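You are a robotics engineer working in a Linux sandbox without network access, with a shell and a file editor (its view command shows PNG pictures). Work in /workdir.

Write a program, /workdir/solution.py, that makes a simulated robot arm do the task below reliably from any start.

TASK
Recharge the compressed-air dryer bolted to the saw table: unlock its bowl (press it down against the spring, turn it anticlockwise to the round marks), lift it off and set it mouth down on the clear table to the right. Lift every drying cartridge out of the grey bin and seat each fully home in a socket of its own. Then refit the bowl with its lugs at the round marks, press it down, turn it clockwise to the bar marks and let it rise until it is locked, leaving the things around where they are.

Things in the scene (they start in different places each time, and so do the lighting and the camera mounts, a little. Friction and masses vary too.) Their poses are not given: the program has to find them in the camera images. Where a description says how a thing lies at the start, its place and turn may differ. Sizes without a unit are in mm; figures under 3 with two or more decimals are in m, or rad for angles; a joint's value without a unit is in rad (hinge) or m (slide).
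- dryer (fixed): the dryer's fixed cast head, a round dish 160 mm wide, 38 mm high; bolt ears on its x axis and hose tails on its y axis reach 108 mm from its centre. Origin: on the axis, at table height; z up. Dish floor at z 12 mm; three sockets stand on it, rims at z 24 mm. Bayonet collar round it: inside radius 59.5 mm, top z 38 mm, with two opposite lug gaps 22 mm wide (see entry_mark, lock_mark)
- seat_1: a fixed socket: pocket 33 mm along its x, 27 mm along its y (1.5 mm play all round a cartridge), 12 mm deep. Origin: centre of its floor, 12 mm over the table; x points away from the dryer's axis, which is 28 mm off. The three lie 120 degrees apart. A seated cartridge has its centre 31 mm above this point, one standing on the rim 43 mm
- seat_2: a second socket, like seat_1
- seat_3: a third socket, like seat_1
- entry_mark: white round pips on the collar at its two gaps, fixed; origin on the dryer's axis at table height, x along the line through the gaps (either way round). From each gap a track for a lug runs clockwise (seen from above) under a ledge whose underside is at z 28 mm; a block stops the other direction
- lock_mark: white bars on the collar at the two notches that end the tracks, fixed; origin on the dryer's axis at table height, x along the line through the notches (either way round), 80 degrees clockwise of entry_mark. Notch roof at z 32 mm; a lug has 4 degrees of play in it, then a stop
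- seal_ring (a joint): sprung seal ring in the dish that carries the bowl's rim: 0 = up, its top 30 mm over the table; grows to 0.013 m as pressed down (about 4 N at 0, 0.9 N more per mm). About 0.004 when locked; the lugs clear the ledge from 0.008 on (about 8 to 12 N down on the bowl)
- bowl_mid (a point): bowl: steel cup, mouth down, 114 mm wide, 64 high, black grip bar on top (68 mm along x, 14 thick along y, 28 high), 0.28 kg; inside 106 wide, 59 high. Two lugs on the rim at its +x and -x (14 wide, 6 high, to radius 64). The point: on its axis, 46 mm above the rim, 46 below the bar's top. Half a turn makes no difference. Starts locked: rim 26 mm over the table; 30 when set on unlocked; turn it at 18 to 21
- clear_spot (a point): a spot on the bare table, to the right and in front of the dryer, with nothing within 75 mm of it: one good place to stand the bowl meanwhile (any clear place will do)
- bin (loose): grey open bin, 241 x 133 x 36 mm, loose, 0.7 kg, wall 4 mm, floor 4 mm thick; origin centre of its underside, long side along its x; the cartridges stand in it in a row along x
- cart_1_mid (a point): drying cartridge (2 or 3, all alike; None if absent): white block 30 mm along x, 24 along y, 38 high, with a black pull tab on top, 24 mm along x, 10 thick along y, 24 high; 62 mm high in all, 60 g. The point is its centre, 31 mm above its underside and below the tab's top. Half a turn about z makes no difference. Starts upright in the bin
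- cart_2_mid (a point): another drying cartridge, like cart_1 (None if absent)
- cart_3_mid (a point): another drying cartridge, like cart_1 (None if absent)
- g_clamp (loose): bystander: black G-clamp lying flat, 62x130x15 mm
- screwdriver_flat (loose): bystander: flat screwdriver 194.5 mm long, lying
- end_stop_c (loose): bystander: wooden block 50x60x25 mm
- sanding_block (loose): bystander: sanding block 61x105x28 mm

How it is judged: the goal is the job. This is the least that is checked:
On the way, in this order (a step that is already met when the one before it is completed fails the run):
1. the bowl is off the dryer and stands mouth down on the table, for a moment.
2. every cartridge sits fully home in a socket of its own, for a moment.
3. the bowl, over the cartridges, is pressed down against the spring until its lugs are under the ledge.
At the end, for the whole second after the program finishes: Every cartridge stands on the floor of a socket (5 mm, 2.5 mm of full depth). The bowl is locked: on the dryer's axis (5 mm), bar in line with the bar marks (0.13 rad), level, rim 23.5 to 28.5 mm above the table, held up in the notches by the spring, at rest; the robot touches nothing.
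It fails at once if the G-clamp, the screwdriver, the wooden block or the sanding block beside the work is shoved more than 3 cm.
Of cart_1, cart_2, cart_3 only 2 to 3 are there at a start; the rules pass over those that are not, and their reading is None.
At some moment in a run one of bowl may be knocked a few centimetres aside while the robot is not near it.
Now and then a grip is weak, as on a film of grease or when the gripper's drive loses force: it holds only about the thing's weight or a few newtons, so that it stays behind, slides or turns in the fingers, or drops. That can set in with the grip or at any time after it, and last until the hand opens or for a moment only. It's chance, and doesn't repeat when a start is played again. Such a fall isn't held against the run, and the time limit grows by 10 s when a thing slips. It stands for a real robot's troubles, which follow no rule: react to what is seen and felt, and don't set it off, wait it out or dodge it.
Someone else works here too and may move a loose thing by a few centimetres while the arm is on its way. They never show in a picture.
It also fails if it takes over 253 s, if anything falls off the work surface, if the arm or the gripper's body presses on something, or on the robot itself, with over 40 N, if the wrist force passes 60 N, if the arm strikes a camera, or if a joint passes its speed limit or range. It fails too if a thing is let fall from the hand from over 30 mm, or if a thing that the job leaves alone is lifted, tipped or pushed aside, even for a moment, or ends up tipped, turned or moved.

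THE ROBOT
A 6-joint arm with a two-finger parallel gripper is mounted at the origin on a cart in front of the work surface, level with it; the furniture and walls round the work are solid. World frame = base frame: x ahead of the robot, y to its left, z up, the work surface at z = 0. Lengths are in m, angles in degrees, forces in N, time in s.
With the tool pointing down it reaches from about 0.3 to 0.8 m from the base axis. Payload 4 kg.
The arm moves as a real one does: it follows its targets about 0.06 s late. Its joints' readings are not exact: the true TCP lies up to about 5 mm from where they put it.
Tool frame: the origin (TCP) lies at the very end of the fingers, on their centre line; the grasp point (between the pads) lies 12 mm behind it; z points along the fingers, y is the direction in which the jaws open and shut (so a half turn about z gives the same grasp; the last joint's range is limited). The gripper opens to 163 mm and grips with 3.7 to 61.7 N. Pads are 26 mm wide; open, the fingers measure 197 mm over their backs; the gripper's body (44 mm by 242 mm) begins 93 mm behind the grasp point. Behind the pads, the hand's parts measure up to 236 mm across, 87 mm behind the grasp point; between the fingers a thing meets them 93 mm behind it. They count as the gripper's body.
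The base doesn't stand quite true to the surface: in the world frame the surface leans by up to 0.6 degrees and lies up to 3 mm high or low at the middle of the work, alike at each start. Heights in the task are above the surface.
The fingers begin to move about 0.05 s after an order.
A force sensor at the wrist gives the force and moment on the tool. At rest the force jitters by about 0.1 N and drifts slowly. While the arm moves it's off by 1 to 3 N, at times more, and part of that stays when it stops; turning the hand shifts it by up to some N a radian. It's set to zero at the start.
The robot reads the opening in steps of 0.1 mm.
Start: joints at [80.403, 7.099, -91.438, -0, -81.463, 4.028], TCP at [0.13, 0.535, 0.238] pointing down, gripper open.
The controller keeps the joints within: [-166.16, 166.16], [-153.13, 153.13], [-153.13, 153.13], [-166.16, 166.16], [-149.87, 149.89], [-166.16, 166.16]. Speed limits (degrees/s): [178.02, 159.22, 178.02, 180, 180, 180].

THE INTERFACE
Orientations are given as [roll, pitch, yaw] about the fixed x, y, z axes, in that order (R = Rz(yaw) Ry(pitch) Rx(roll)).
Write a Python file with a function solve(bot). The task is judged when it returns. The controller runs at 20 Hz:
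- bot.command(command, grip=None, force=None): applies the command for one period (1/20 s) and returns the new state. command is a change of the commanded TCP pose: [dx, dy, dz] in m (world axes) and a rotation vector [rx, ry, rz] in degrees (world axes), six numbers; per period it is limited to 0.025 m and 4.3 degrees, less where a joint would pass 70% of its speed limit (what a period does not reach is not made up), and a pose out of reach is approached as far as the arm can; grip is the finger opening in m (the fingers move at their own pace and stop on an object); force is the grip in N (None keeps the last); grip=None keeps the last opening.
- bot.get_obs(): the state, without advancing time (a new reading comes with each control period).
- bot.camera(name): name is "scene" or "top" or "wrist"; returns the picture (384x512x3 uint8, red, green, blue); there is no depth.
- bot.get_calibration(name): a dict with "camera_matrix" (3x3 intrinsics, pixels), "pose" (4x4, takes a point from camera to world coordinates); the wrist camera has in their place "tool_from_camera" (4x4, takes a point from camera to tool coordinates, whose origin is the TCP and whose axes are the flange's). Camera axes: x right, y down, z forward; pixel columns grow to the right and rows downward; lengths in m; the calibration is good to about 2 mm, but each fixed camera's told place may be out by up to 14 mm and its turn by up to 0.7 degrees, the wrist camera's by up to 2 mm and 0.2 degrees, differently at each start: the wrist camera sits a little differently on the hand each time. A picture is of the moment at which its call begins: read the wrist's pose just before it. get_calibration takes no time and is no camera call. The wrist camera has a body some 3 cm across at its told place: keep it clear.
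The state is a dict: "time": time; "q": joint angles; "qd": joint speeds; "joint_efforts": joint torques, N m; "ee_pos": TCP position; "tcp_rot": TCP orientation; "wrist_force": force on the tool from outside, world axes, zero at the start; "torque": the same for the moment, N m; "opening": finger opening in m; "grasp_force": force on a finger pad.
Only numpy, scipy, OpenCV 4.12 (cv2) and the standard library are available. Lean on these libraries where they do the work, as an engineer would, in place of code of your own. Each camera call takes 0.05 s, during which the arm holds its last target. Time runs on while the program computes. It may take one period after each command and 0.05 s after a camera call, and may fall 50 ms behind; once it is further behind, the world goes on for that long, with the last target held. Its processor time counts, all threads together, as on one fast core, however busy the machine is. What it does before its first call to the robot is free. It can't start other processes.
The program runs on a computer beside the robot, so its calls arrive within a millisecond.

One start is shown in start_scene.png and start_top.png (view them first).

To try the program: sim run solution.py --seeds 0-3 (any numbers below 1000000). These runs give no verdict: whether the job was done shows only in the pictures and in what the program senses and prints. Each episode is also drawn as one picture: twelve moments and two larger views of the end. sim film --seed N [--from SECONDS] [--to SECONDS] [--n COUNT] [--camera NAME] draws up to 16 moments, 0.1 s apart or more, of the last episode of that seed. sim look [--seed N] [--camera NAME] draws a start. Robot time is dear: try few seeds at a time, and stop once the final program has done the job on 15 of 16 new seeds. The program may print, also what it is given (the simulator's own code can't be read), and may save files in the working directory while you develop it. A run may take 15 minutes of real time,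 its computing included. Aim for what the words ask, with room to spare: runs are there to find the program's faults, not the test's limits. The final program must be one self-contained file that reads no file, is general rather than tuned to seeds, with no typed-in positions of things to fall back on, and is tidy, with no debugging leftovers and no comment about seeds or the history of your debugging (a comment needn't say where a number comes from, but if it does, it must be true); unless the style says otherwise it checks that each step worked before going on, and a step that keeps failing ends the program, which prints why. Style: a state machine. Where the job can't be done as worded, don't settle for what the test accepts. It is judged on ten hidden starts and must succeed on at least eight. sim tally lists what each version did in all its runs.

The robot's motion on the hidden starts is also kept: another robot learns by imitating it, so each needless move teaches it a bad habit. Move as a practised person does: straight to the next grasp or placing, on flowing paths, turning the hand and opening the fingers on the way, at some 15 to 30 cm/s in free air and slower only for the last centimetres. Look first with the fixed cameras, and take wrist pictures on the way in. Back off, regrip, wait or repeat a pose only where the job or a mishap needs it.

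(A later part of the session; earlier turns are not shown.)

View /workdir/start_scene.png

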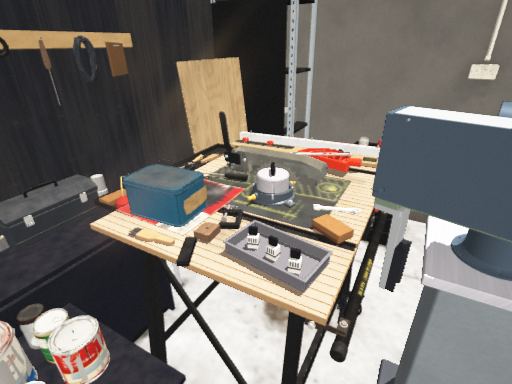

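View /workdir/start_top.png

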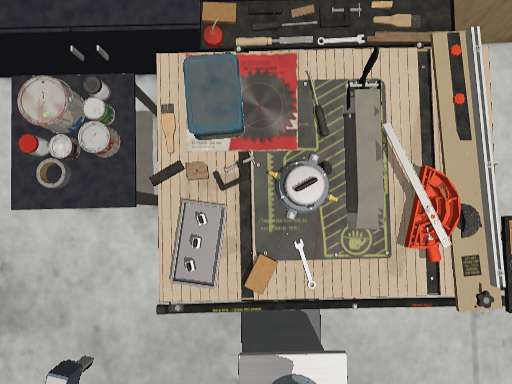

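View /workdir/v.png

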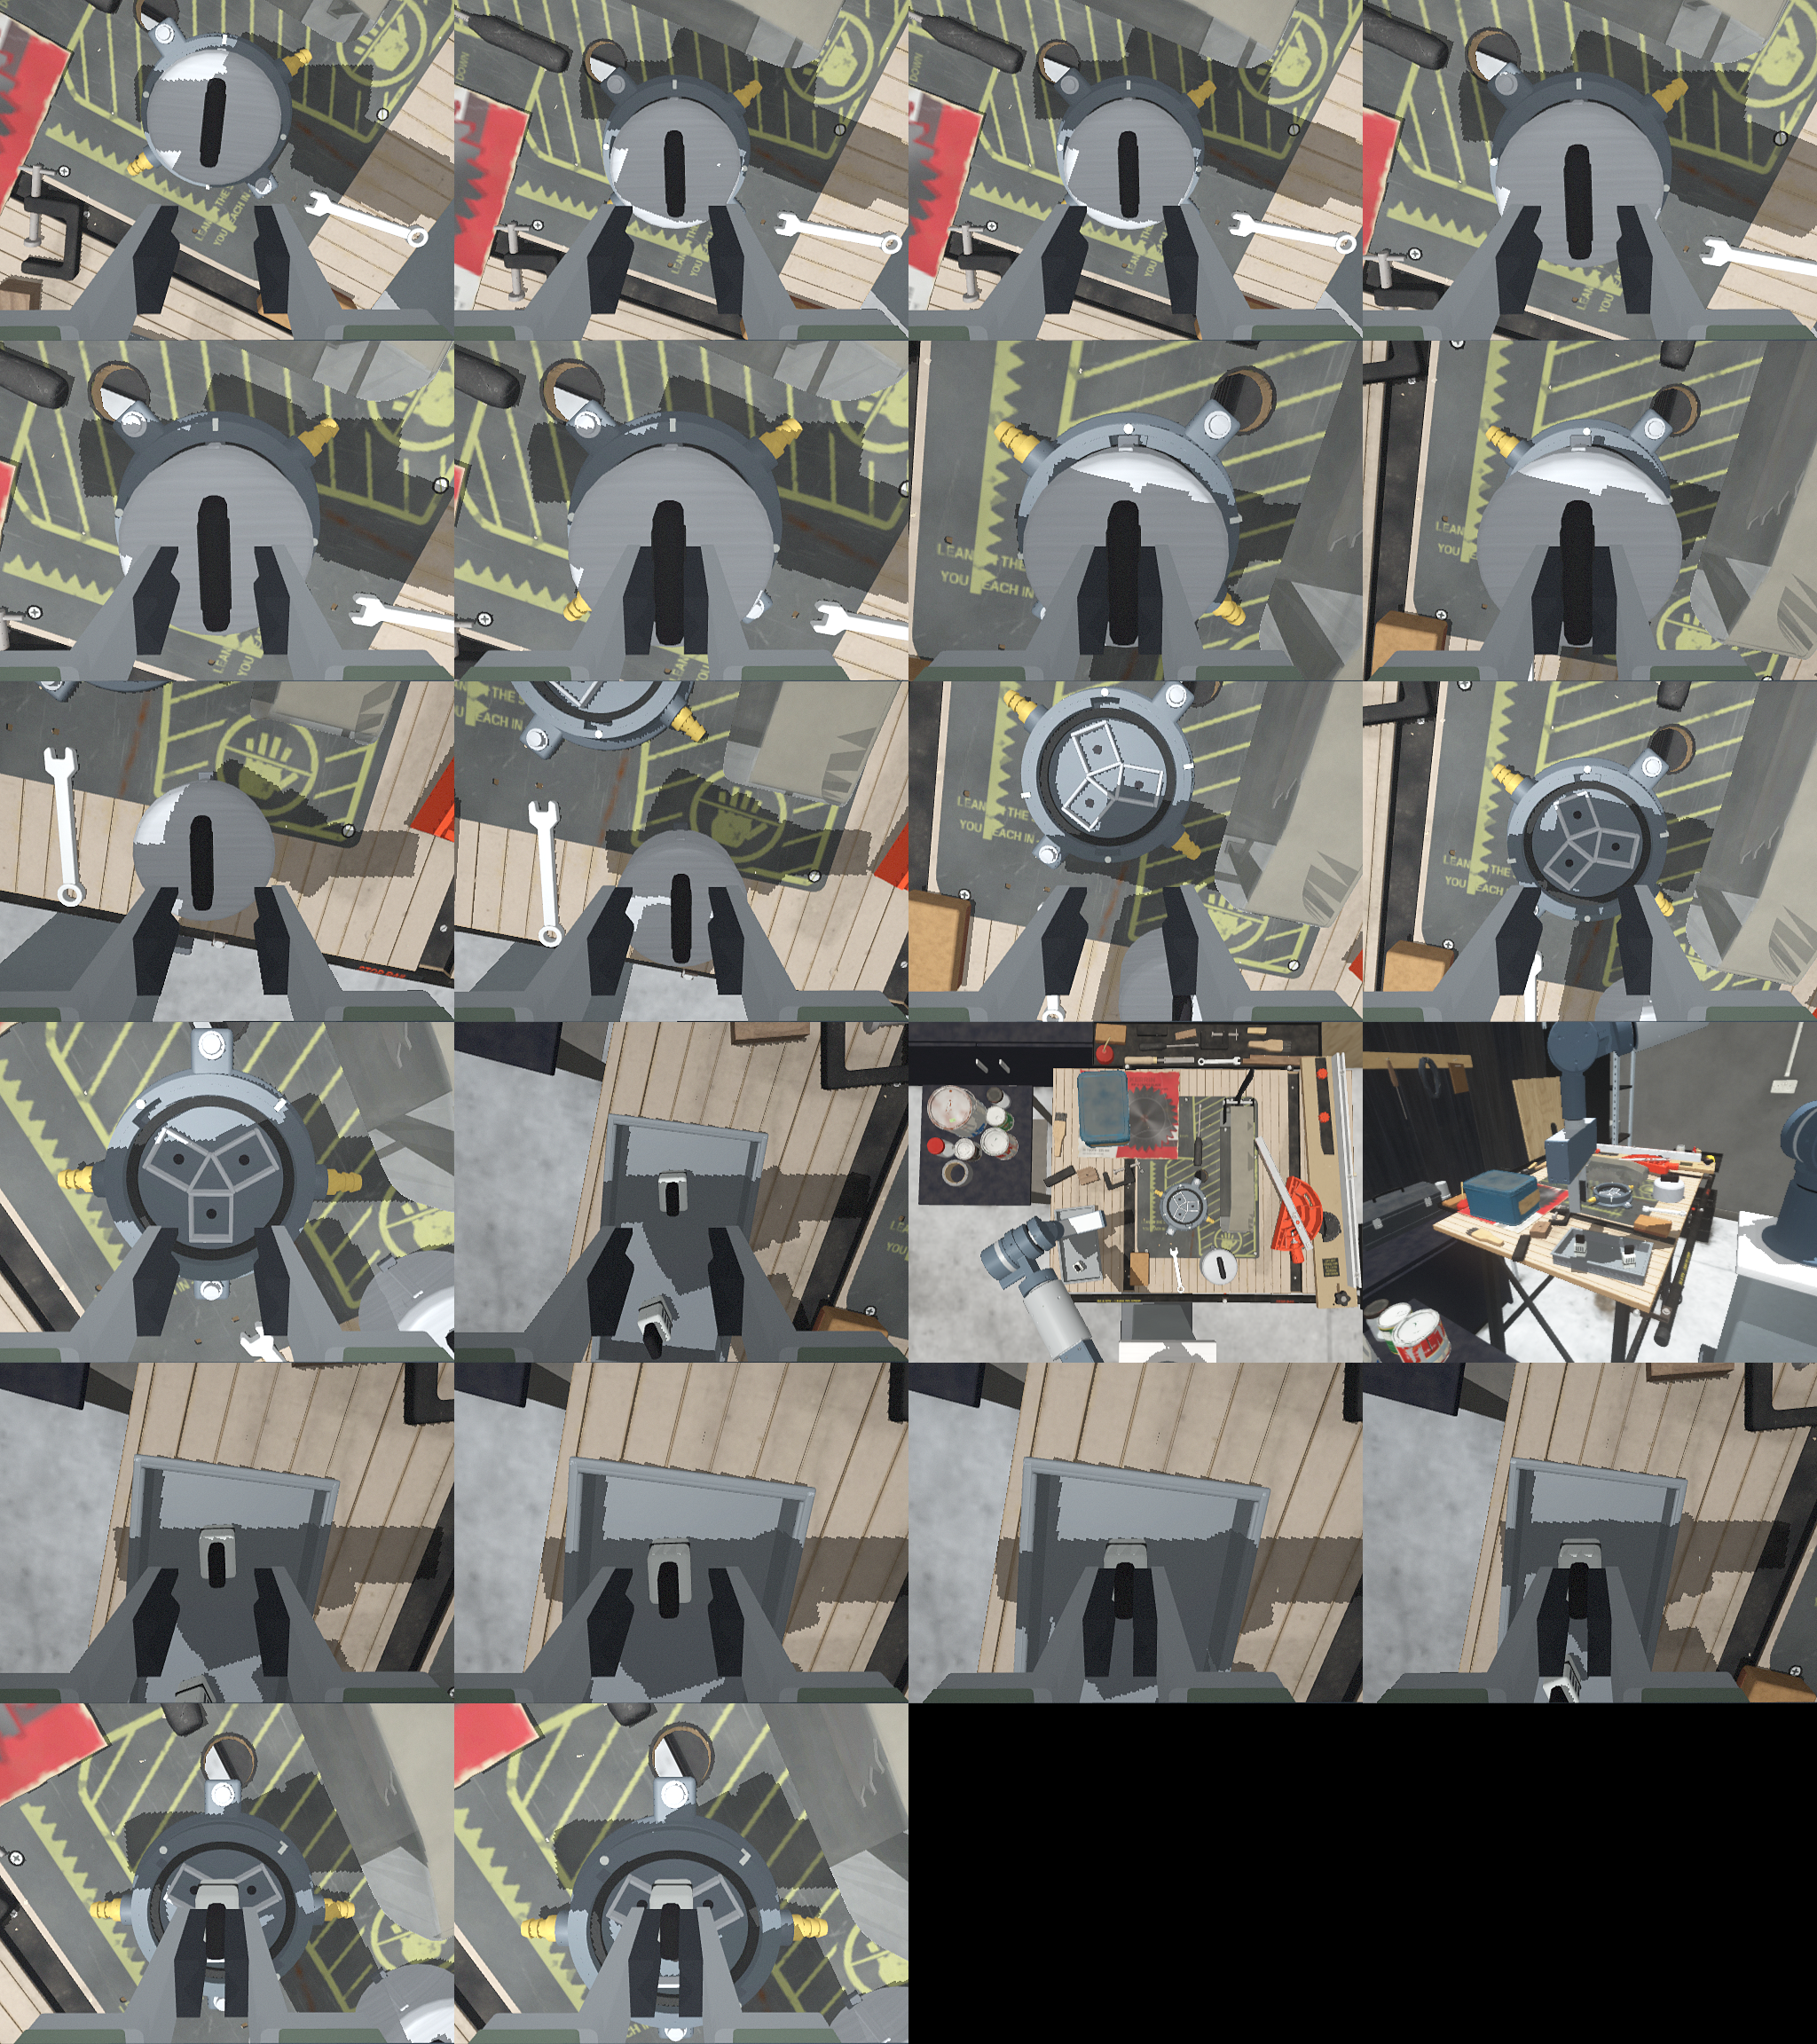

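```bash
cd /workdir; cat > m.py <<E
from dev.u import *
d=pickle.load(open('data/p2.pkl','rb'))
out=[]
for i,z in ((18,.020),(20,.020),(19,.020),(18,.034),(20,.034),(19,.034)):
    p=d['pics'][i]
    o=ortho(p['img'],p['cal']['camera_matrix'],campose(p),z,0.49,0.69,-0.145,0.055,0.2/640)[:640,:640].copy()
    for k in range(0,640,64):
        for j in range(0,640,64): cv2.circle(o,(k,j),1,(255,0,0),-1)
    out.append(o)
save('v.png',grid(out,3))
out=[]
for i in (12,13,14,21,24,25,26,27,29):
    out.append(cv2.resize(d['pics'][i]['img'][150:360,140:350],None,fx=3,fy=3,interpolation=cv2.INTER_CUBIC))
o=grid(out,3); o=(255*(o/255.)**0.6).astype(np.uint8)
save('v2.png',o)
E
python3 m.py
```

View /workdir/v.png

View /workdir/v2.png

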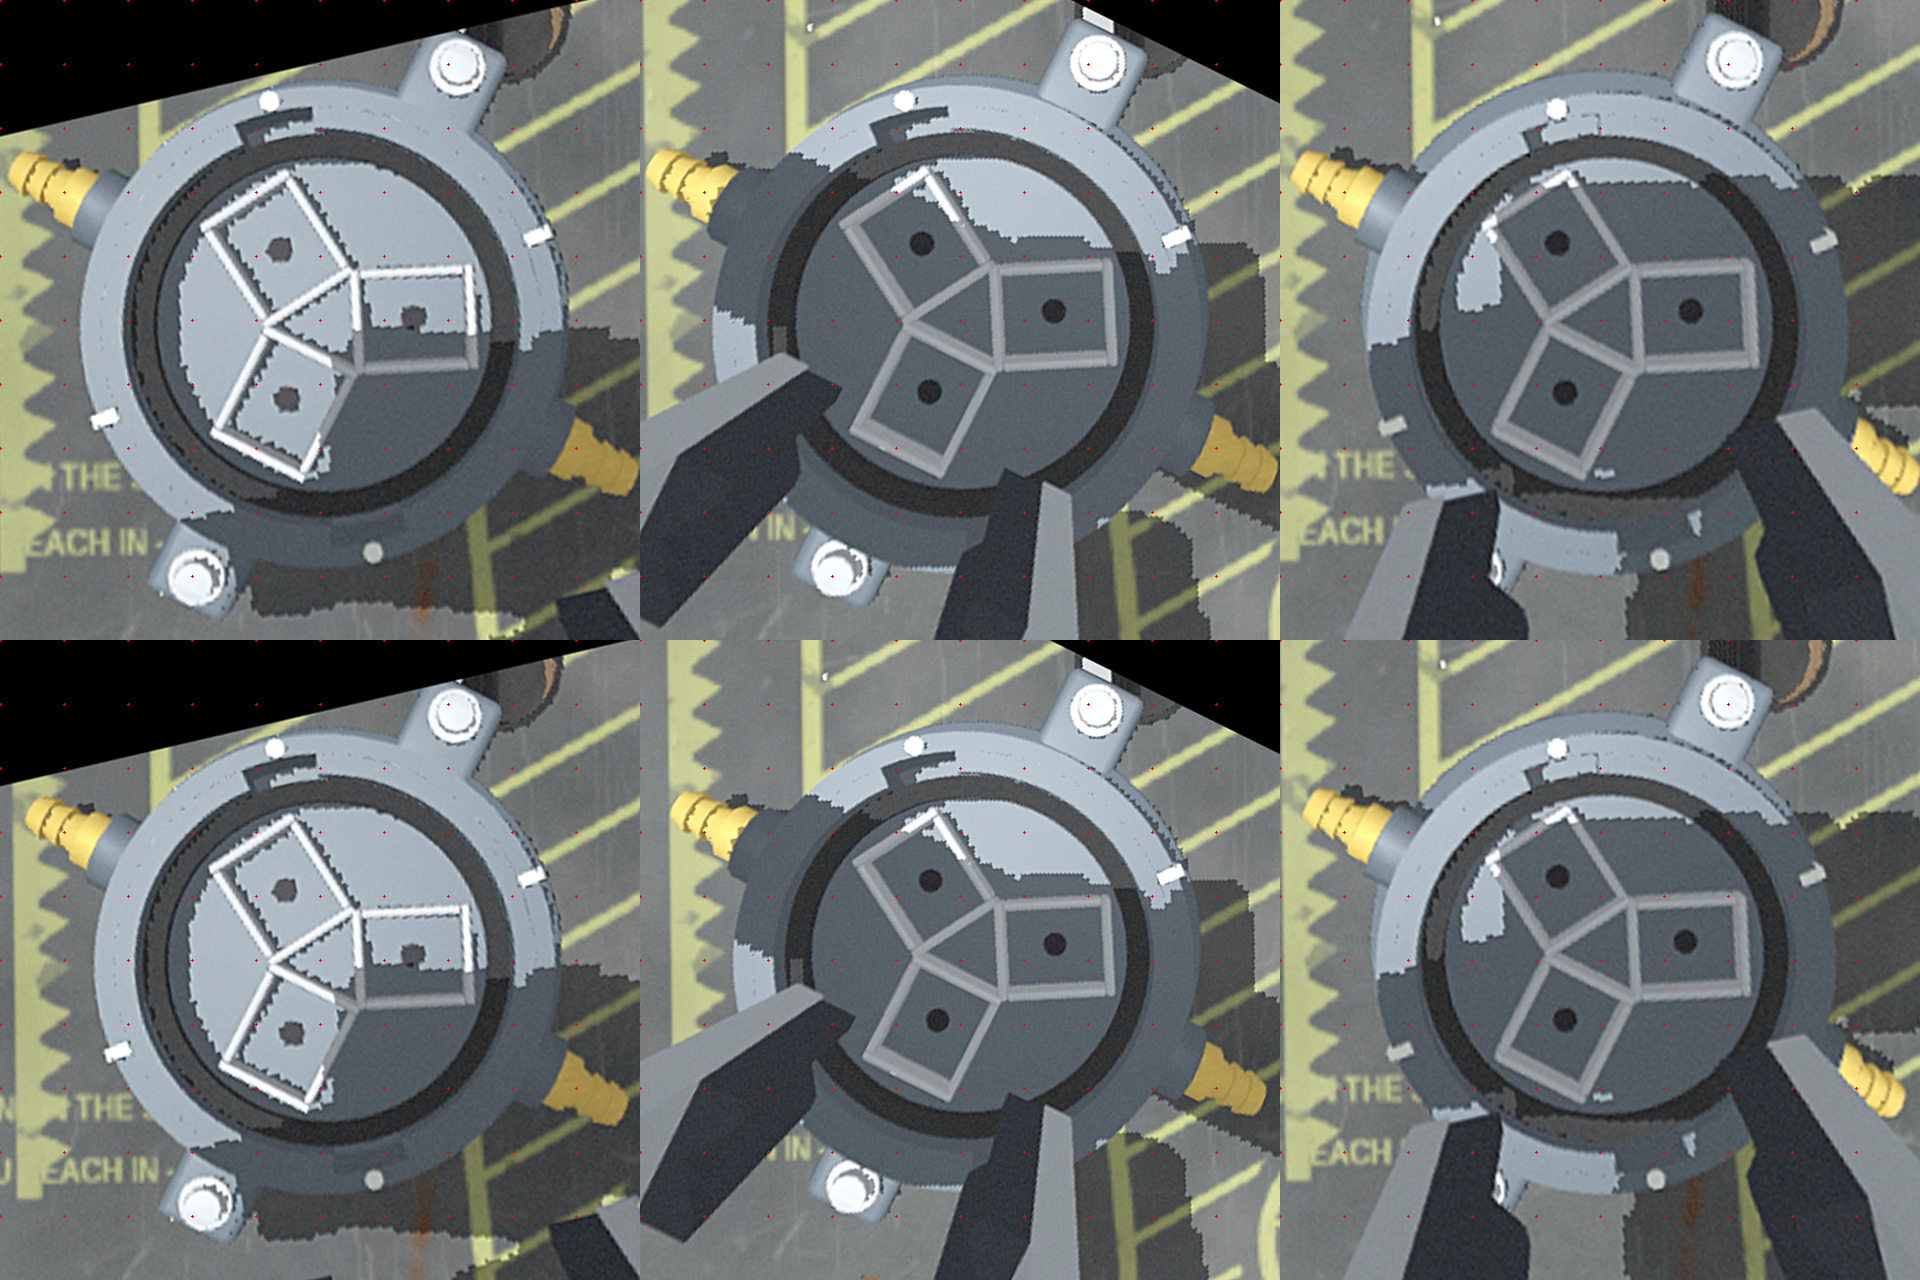

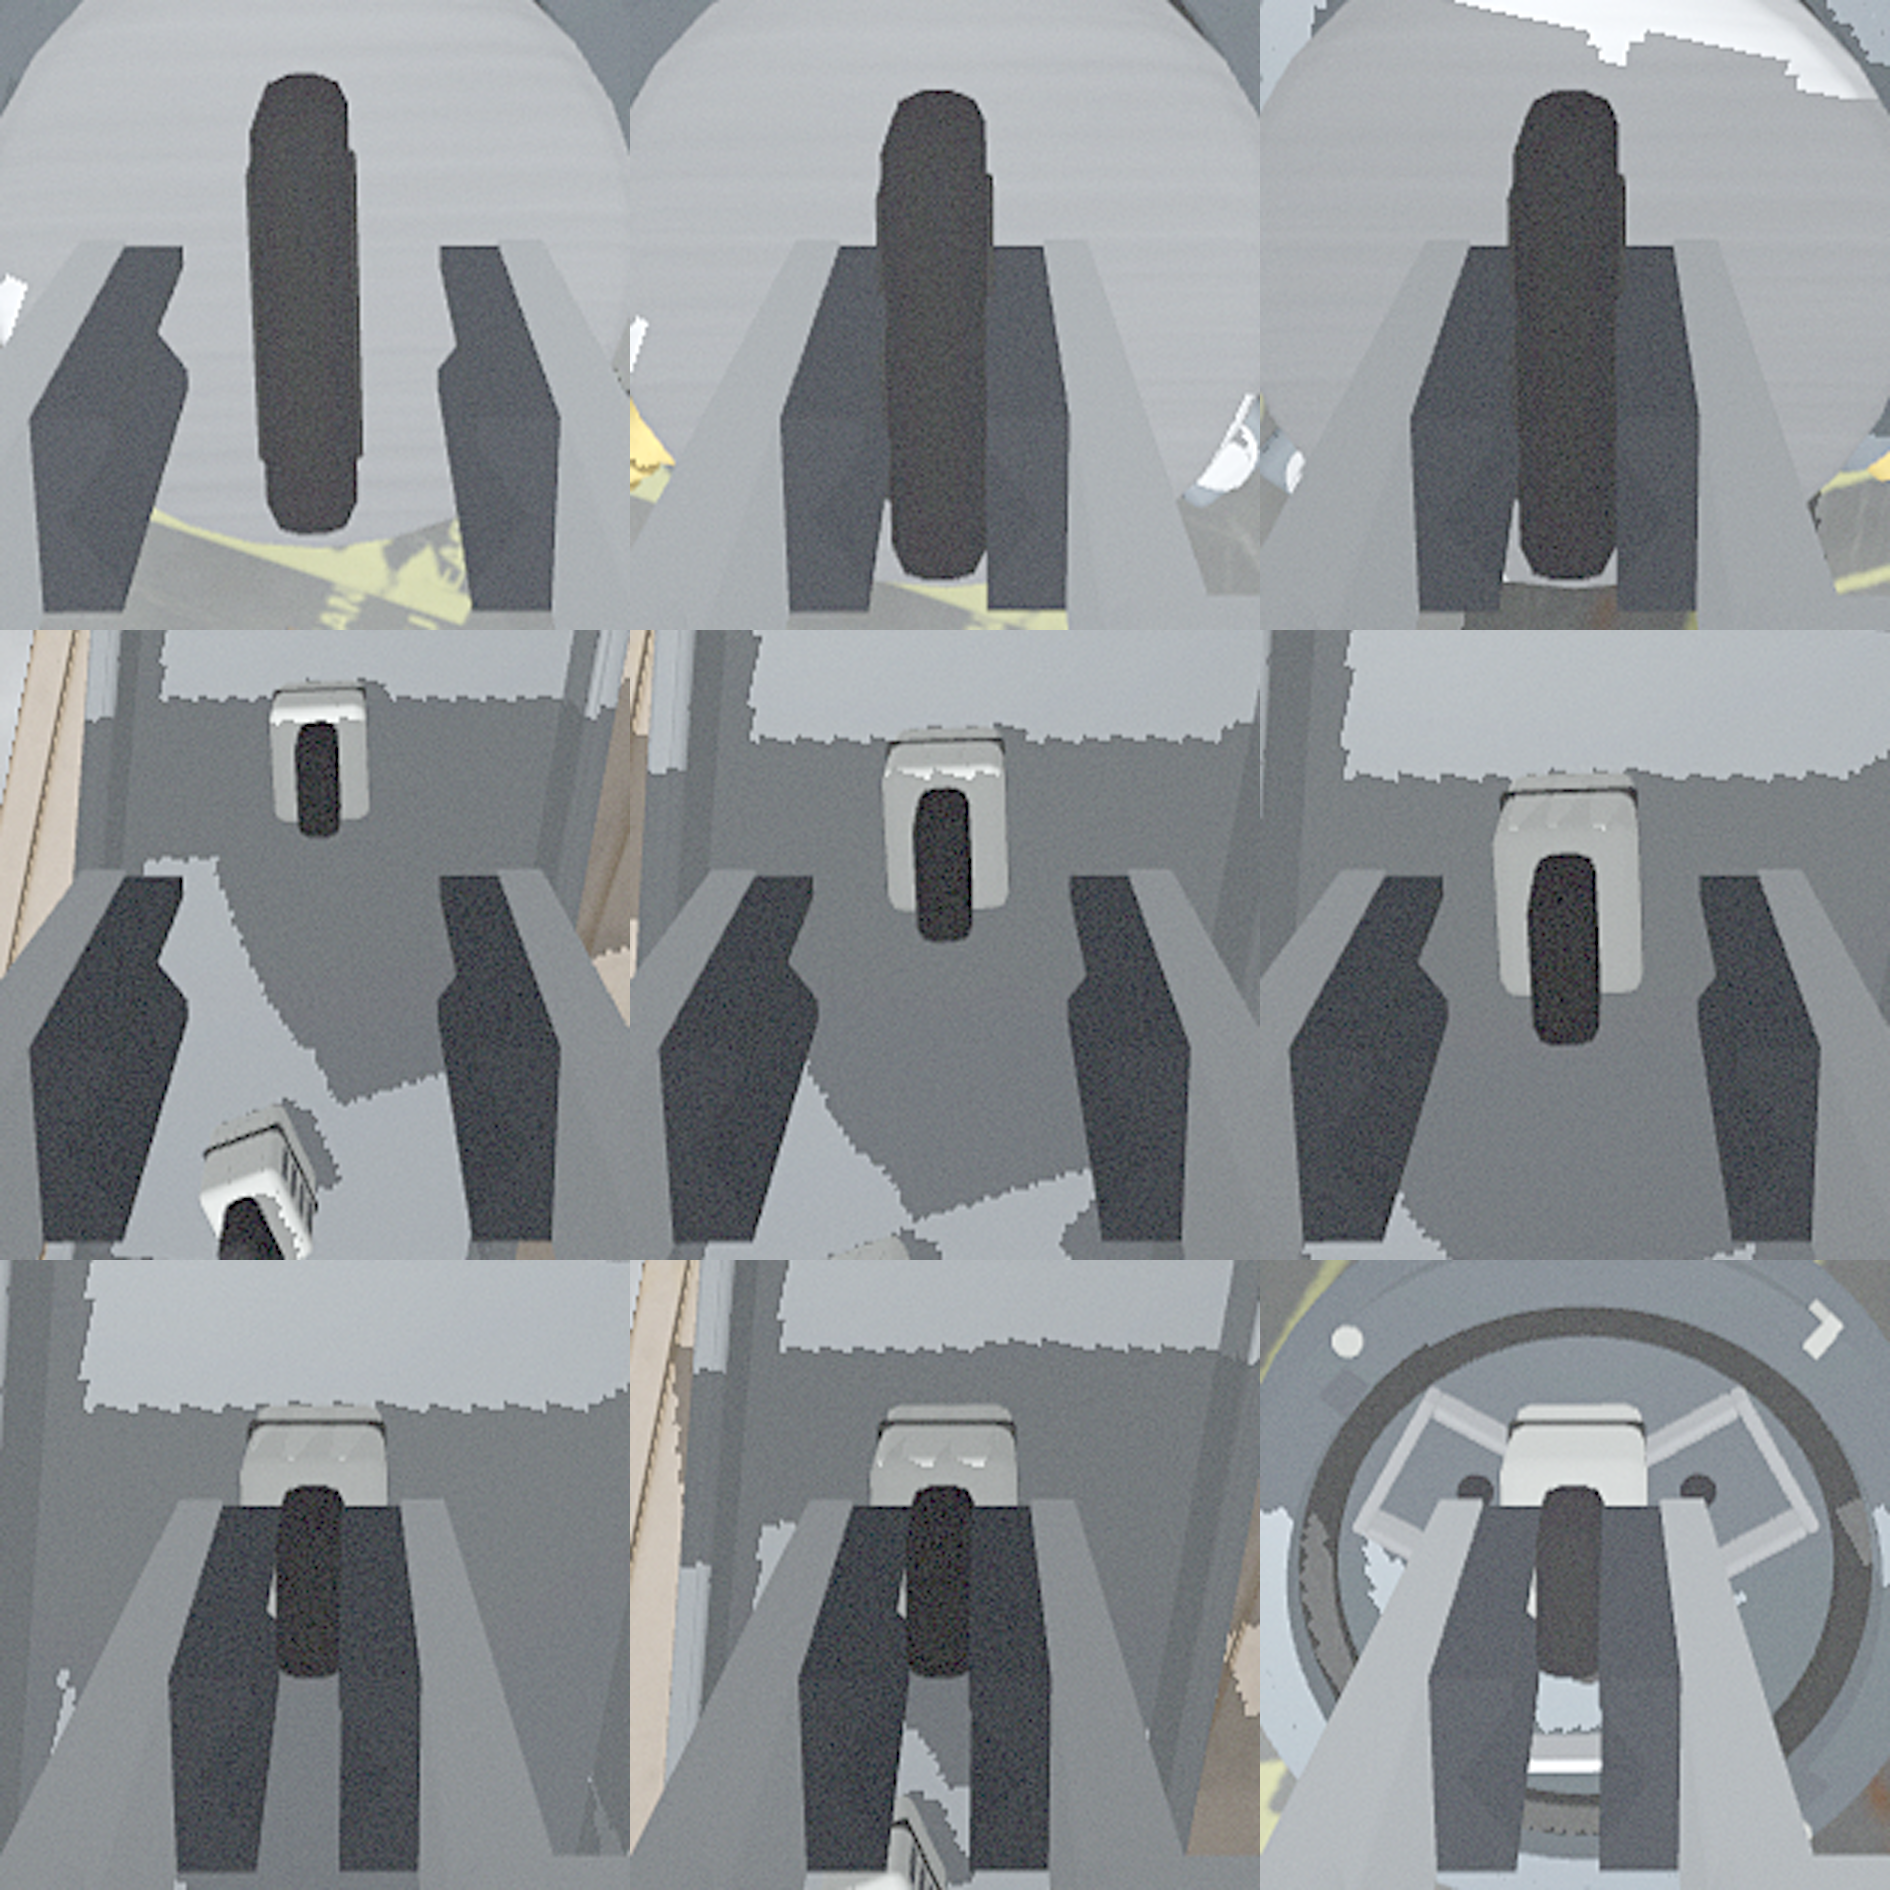

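```bash
cd /workdir; mkdir -p data/look; for s in $(seq 10 39); do for c in top wrist; do f=$(sim look --seed $s --camera $c | awk '{print $2}'); mv $f data/look/${c}_$s.png; done; done; cat > m.py <<E
from dev.u import *
ims=[cv2.imread(f'data/look/top_{i}.png')[110:320,140:430] for i in range(10,40)]
cv2.imwrite('v.png',cv2.resize(grid(ims,6),None,fx=1.15,fy=1.15))
ims=[cv2.imread(f'data/look/wrist_{i}.png')[200:] for i in range(10,22)]
d=pickle.load(open('data/p2.pkl','rb'))
ims+=[d['pics'][i]['img'][200:,:,::-1] for i in (2,12,26)]
cv2.imwrite('v2.png',cv2.resize(grid(ims,3),None,fx=1.3,fy=1.3))
E
python3 m.py
```

View /workdir/v.png

View /workdir/v2.png

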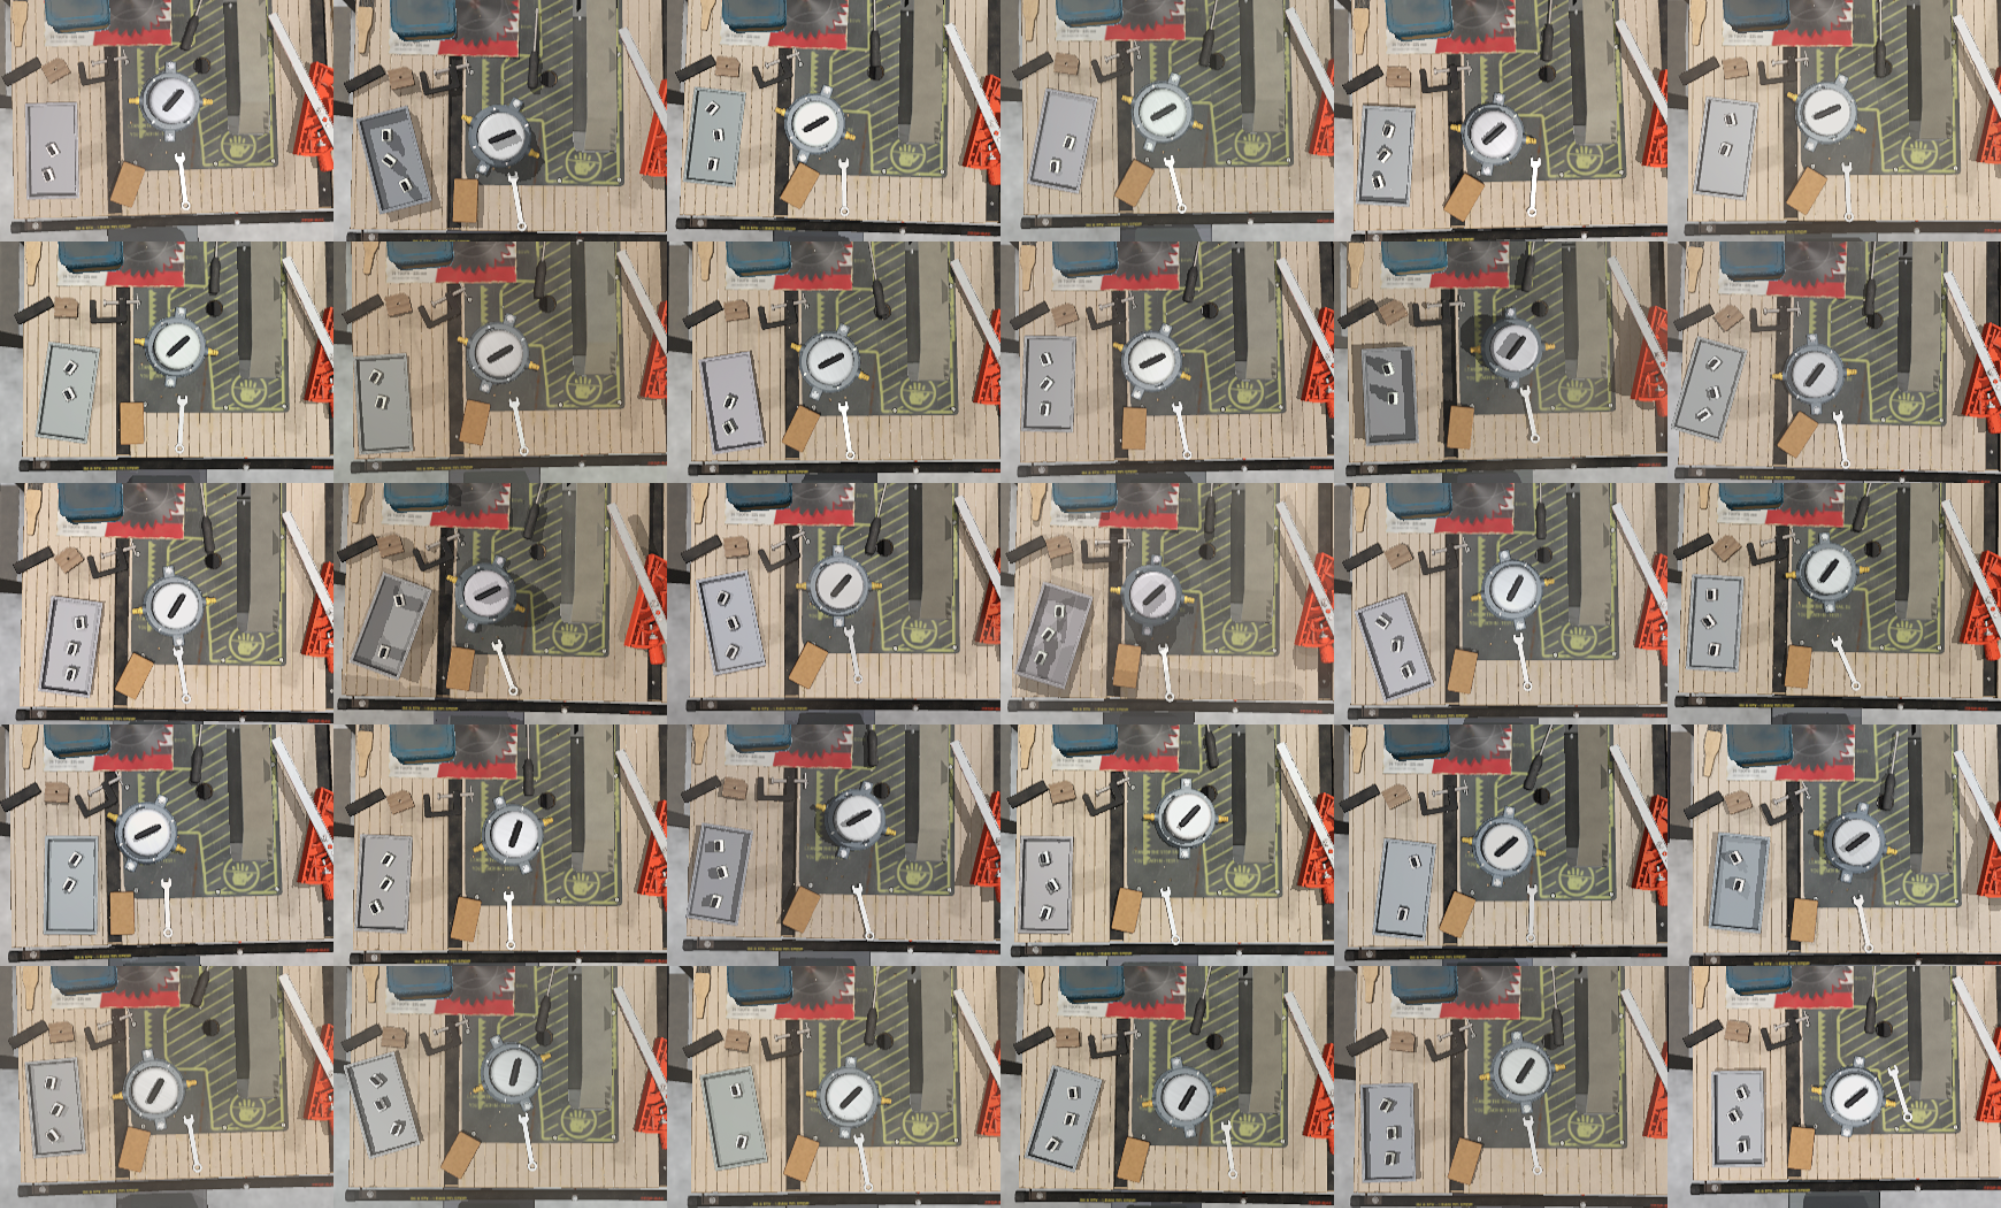

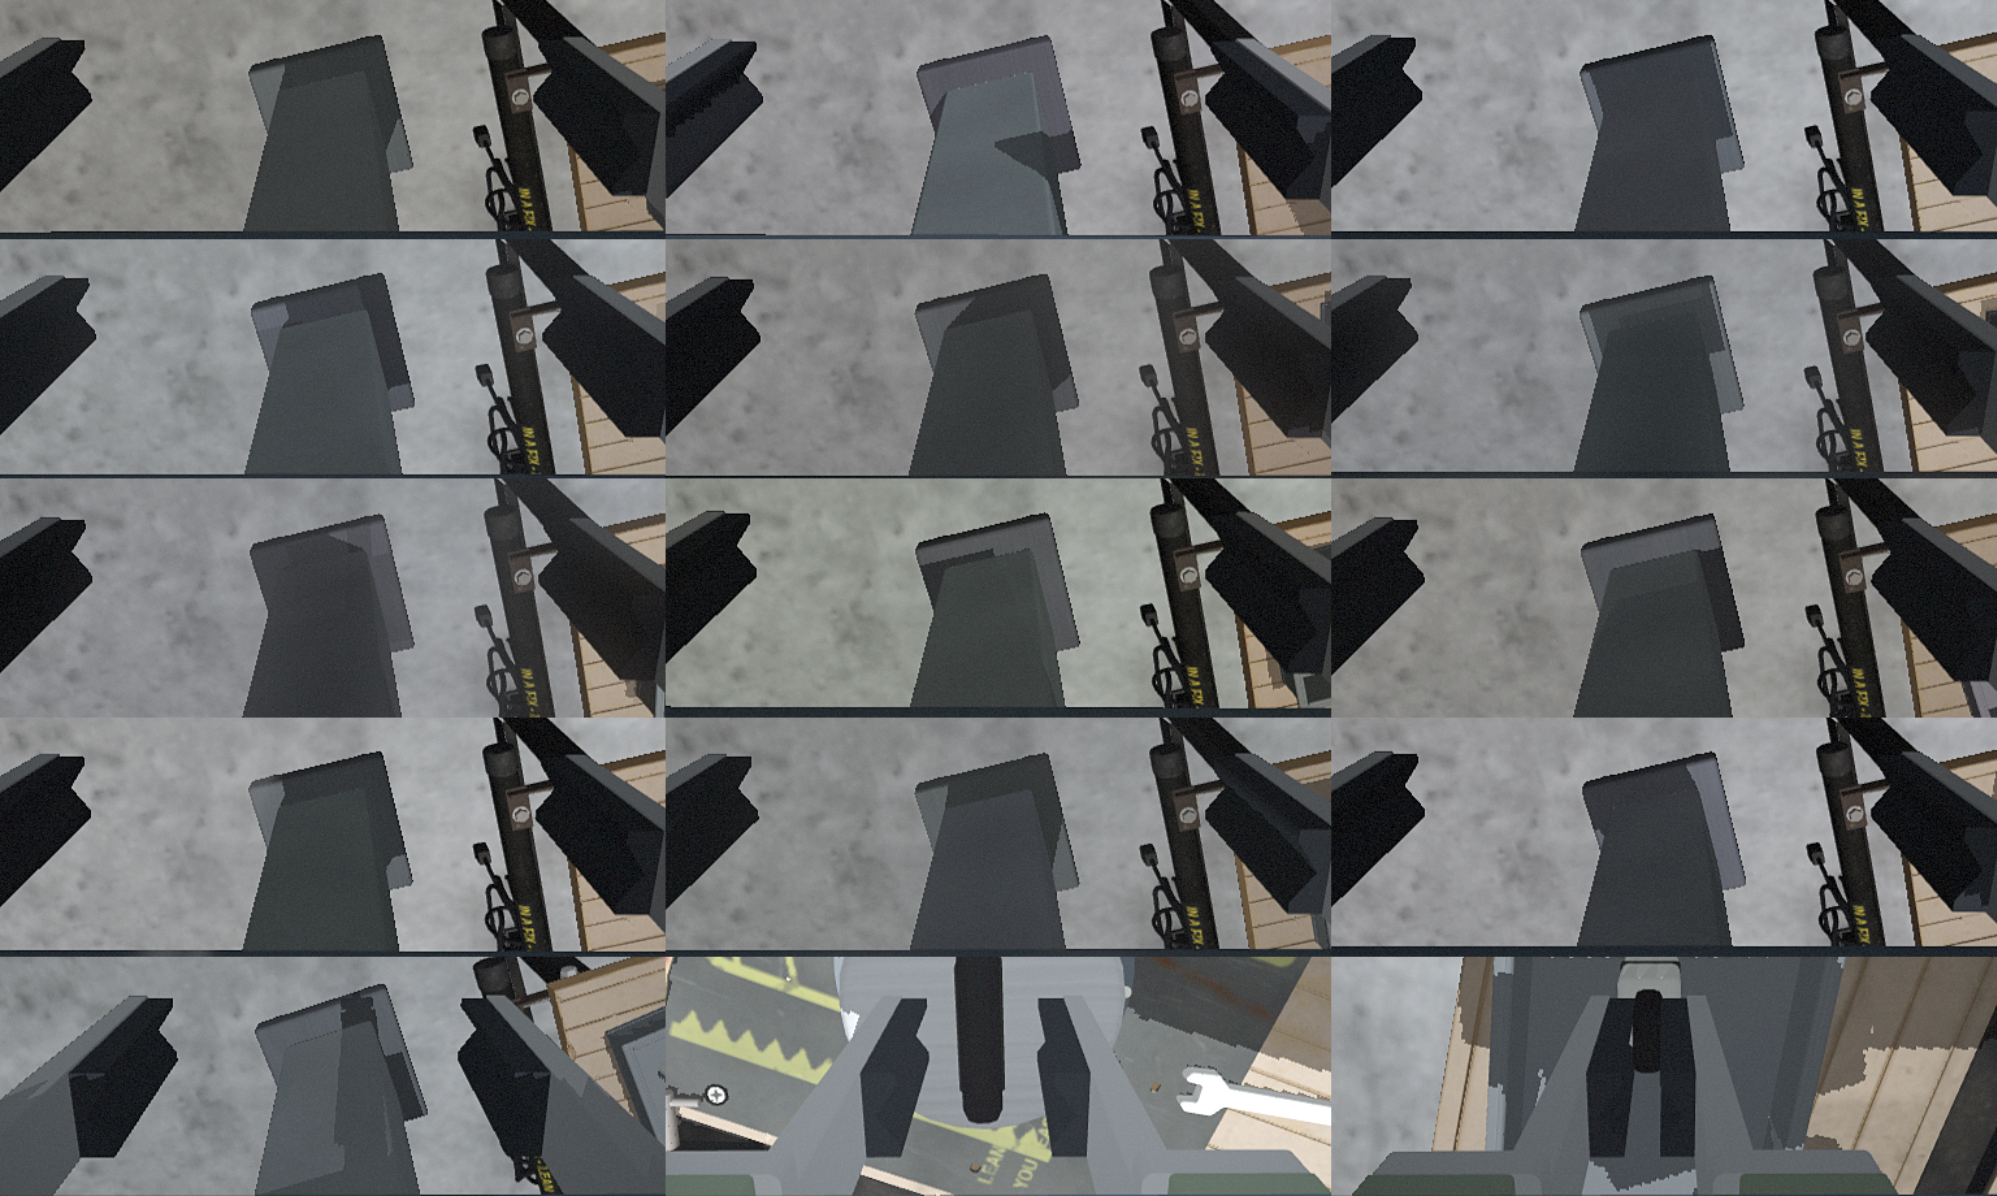

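```bash
cd /workdir; cat > m.py <<'E'
from dev.u import *
from scipy.optimize import least_squares
d=pickle.load(open('data/p2.pkl','rb'))
pics=[d['pics'][i] for i in (2,3,10,12,21,24,13,26,29)]
K=pics[0]['cal']['camera_matrix']; TC=pics[0]['cal']['tool_from_camera']
print([round(p['obs']['opening'],4) for p in pics])
def proj(P,off):
    c=(P-TC[:3,3]-off)@TC[:3,:3]; u=c@K.T; return u[:,:2]/u[:,2:]
def backp(uv,z):
    r=TC[:3,:3]@np.linalg.inv(K)@np.r_[uv,1]; return TC[:3,3]+r*(z-TC[2,3])/r[2]
for l,r in (((181.3,231.7),(306,231.7)),((149.7,289),(326.3,289)),((154,353.3),(323.3,353.3))):
    for z in (0,-.02,-.04,-.06,-.08):
        a,b=backp(l,z),backp(r,z); print(z,a[0].round(4),((b[1]-a[1])/2-.02).round(4),((b[1]+a[1])/2).round(4))
# tip-inner, A,B,C, end-inner
def poly(x,op,s):
    A,B,C=x[:9].reshape(3,3); P=np.array([[A[0],0.001,A[2]],A,B,C,[C[0],0.003,C[2]]]); P[:,1]=s*(P[:,1]+op/2); return P
def pts(x,p):
    out=[];nn=[]
    for s in(-1,1):
        P=poly(x,p['obs']['opening'],s)
        for i in range(3):
            f=np.linspace(.15,.85,8)[:,None]; uv=proj(P[i]*(1-f)+P[i+1]*f,np.array([0,x[9],0])); t=uv[-1]-uv[0]; t/=np.linalg.norm(t)
            out.append(uv); nn.append(np.tile(s*np.array([t[1],-t[0]]),(8,1)))
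    return np.vstack(out),np.vstack(nn)
x=np.r_[backp((306,231.7),0),backp((326.3,289),-.04),backp((323.3,353.3),-.05),0]; x[[1,4,7]]-=.02
for R in (12,8,4,3,2):
    meas=[]
    for p in pics:
        uv,n=pts(x,p); g=cv2.cvtColor(p['img'],cv2.COLOR_RGB2GRAY).astype(np.float32)
        s=np.arange(-R-1,R+1.1,.5); S=(uv[:,None]+n[:,None]*s[None,:,None]).astype(np.float32)
        v=cv2.remap(g,S[...,0],S[...,1],cv2.INTER_LINEAR); gr=v[:,2:]-v[:,:-2]; k=gr[:,1:-1].argmax(1)+1; i=np.arange(len(k))
        a,b,c=gr[i,k-1],gr[i,k],gr[i,k+1]; o=s[1:-1][k]+.5*np.clip(.5*(a-c)/(a-2*b+c-1e-6),-1,1)
        meas.append((uv+n*o[:,None],n))
    f=lambda x:np.concatenate([((pts(x,p)[0]-m)*n).sum(1) for p,(m,n) in zip(pics,meas)])
    r=least_squares(f,x,loss='cauchy',f_scale=.4,x_scale=.001); x=r.x; print(R,x*1000,np.median(abs(r.fun)))
out=[]
for p in pics[::2]+pics[3:4]:
    im=cv2.resize(p['img'][200:],None,fx=2,fy=2); 
    for u in pts(x,p)[0]: cv2.circle(im,(int(u[0]*2+1),int(u[1]*2-399)),1,(255,0,0),-1)
    out.append(im)
save('v.png',grid(out,2))
E
python3 m.py
```

View /workdir/v.png

```text
[0.1029, 0.0402, 0.0401, 0.0401, 0.0401, 0.0401, 0.0139, 0.0099, 0.0099]
0 0.0098 0.0088 -0.0003
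-0.02 0.017 0.0055 0.0005
-0.04 0.0241 0.0021 0.0012
-0.06 0.0312 -0.0012 0.002
-0.08 0.0383 -0.0045 0.0027
0 -0.0192 0.0224 -0.0032
-0.02 -0.0088 0.0175 -0.0021
-0.04 0.0017 0.0126 -0.001
-0.06 0.0122 0.0077 0.0
-0.08 0.0227 0.0027 0.0011
0 -0.0547 0.0225 -0.0033
-0.02 -0.0401 0.0176 -0.0022
-0.04 -0.0255 0.0127 -0.0011
-0.06 -0.0109 0.0077 -0.0
-0.08 0.0036 0.0028 0.0011
12 [ 10.1806   8.7162  -0.7021  10.4758   8.5892 -56.6542 157.1879  24.4617  26.2364   0.2836] 0.0880559346761803
8 [  10.2801    8.6597   -0.9336    9.9842    8.8     -38.25   2109.9533  251.9    1126.397     0.2807] 0.09750546628378076
4 [ 1.0115e+01  8.8115e+00 -4.4488e-01  5.6989e+01 -1.3400e+01  5.4231e+03  3.8908e+10  4.6194e+09  2.1580e+10  5.7192e-01] 0.010870062289581883
3 [6.9621e+00 1.0831e+01 8.4454e+00 1.1469e+01 7.5821e+00 5.1039e+01 1.2545e+12 1.5173e+11 6.9591e+11 2.5539e-01] 0.014236068578980144
2 [ 4.8892e+01 -1.2439e+01 -1.0975e+02  2.7794e+03 -1.9222e+03  2.5599e+04  1.2543e+12  1.5356e+11  6.9571e+11 -5.3887e+00] 0.017898404955540084
```

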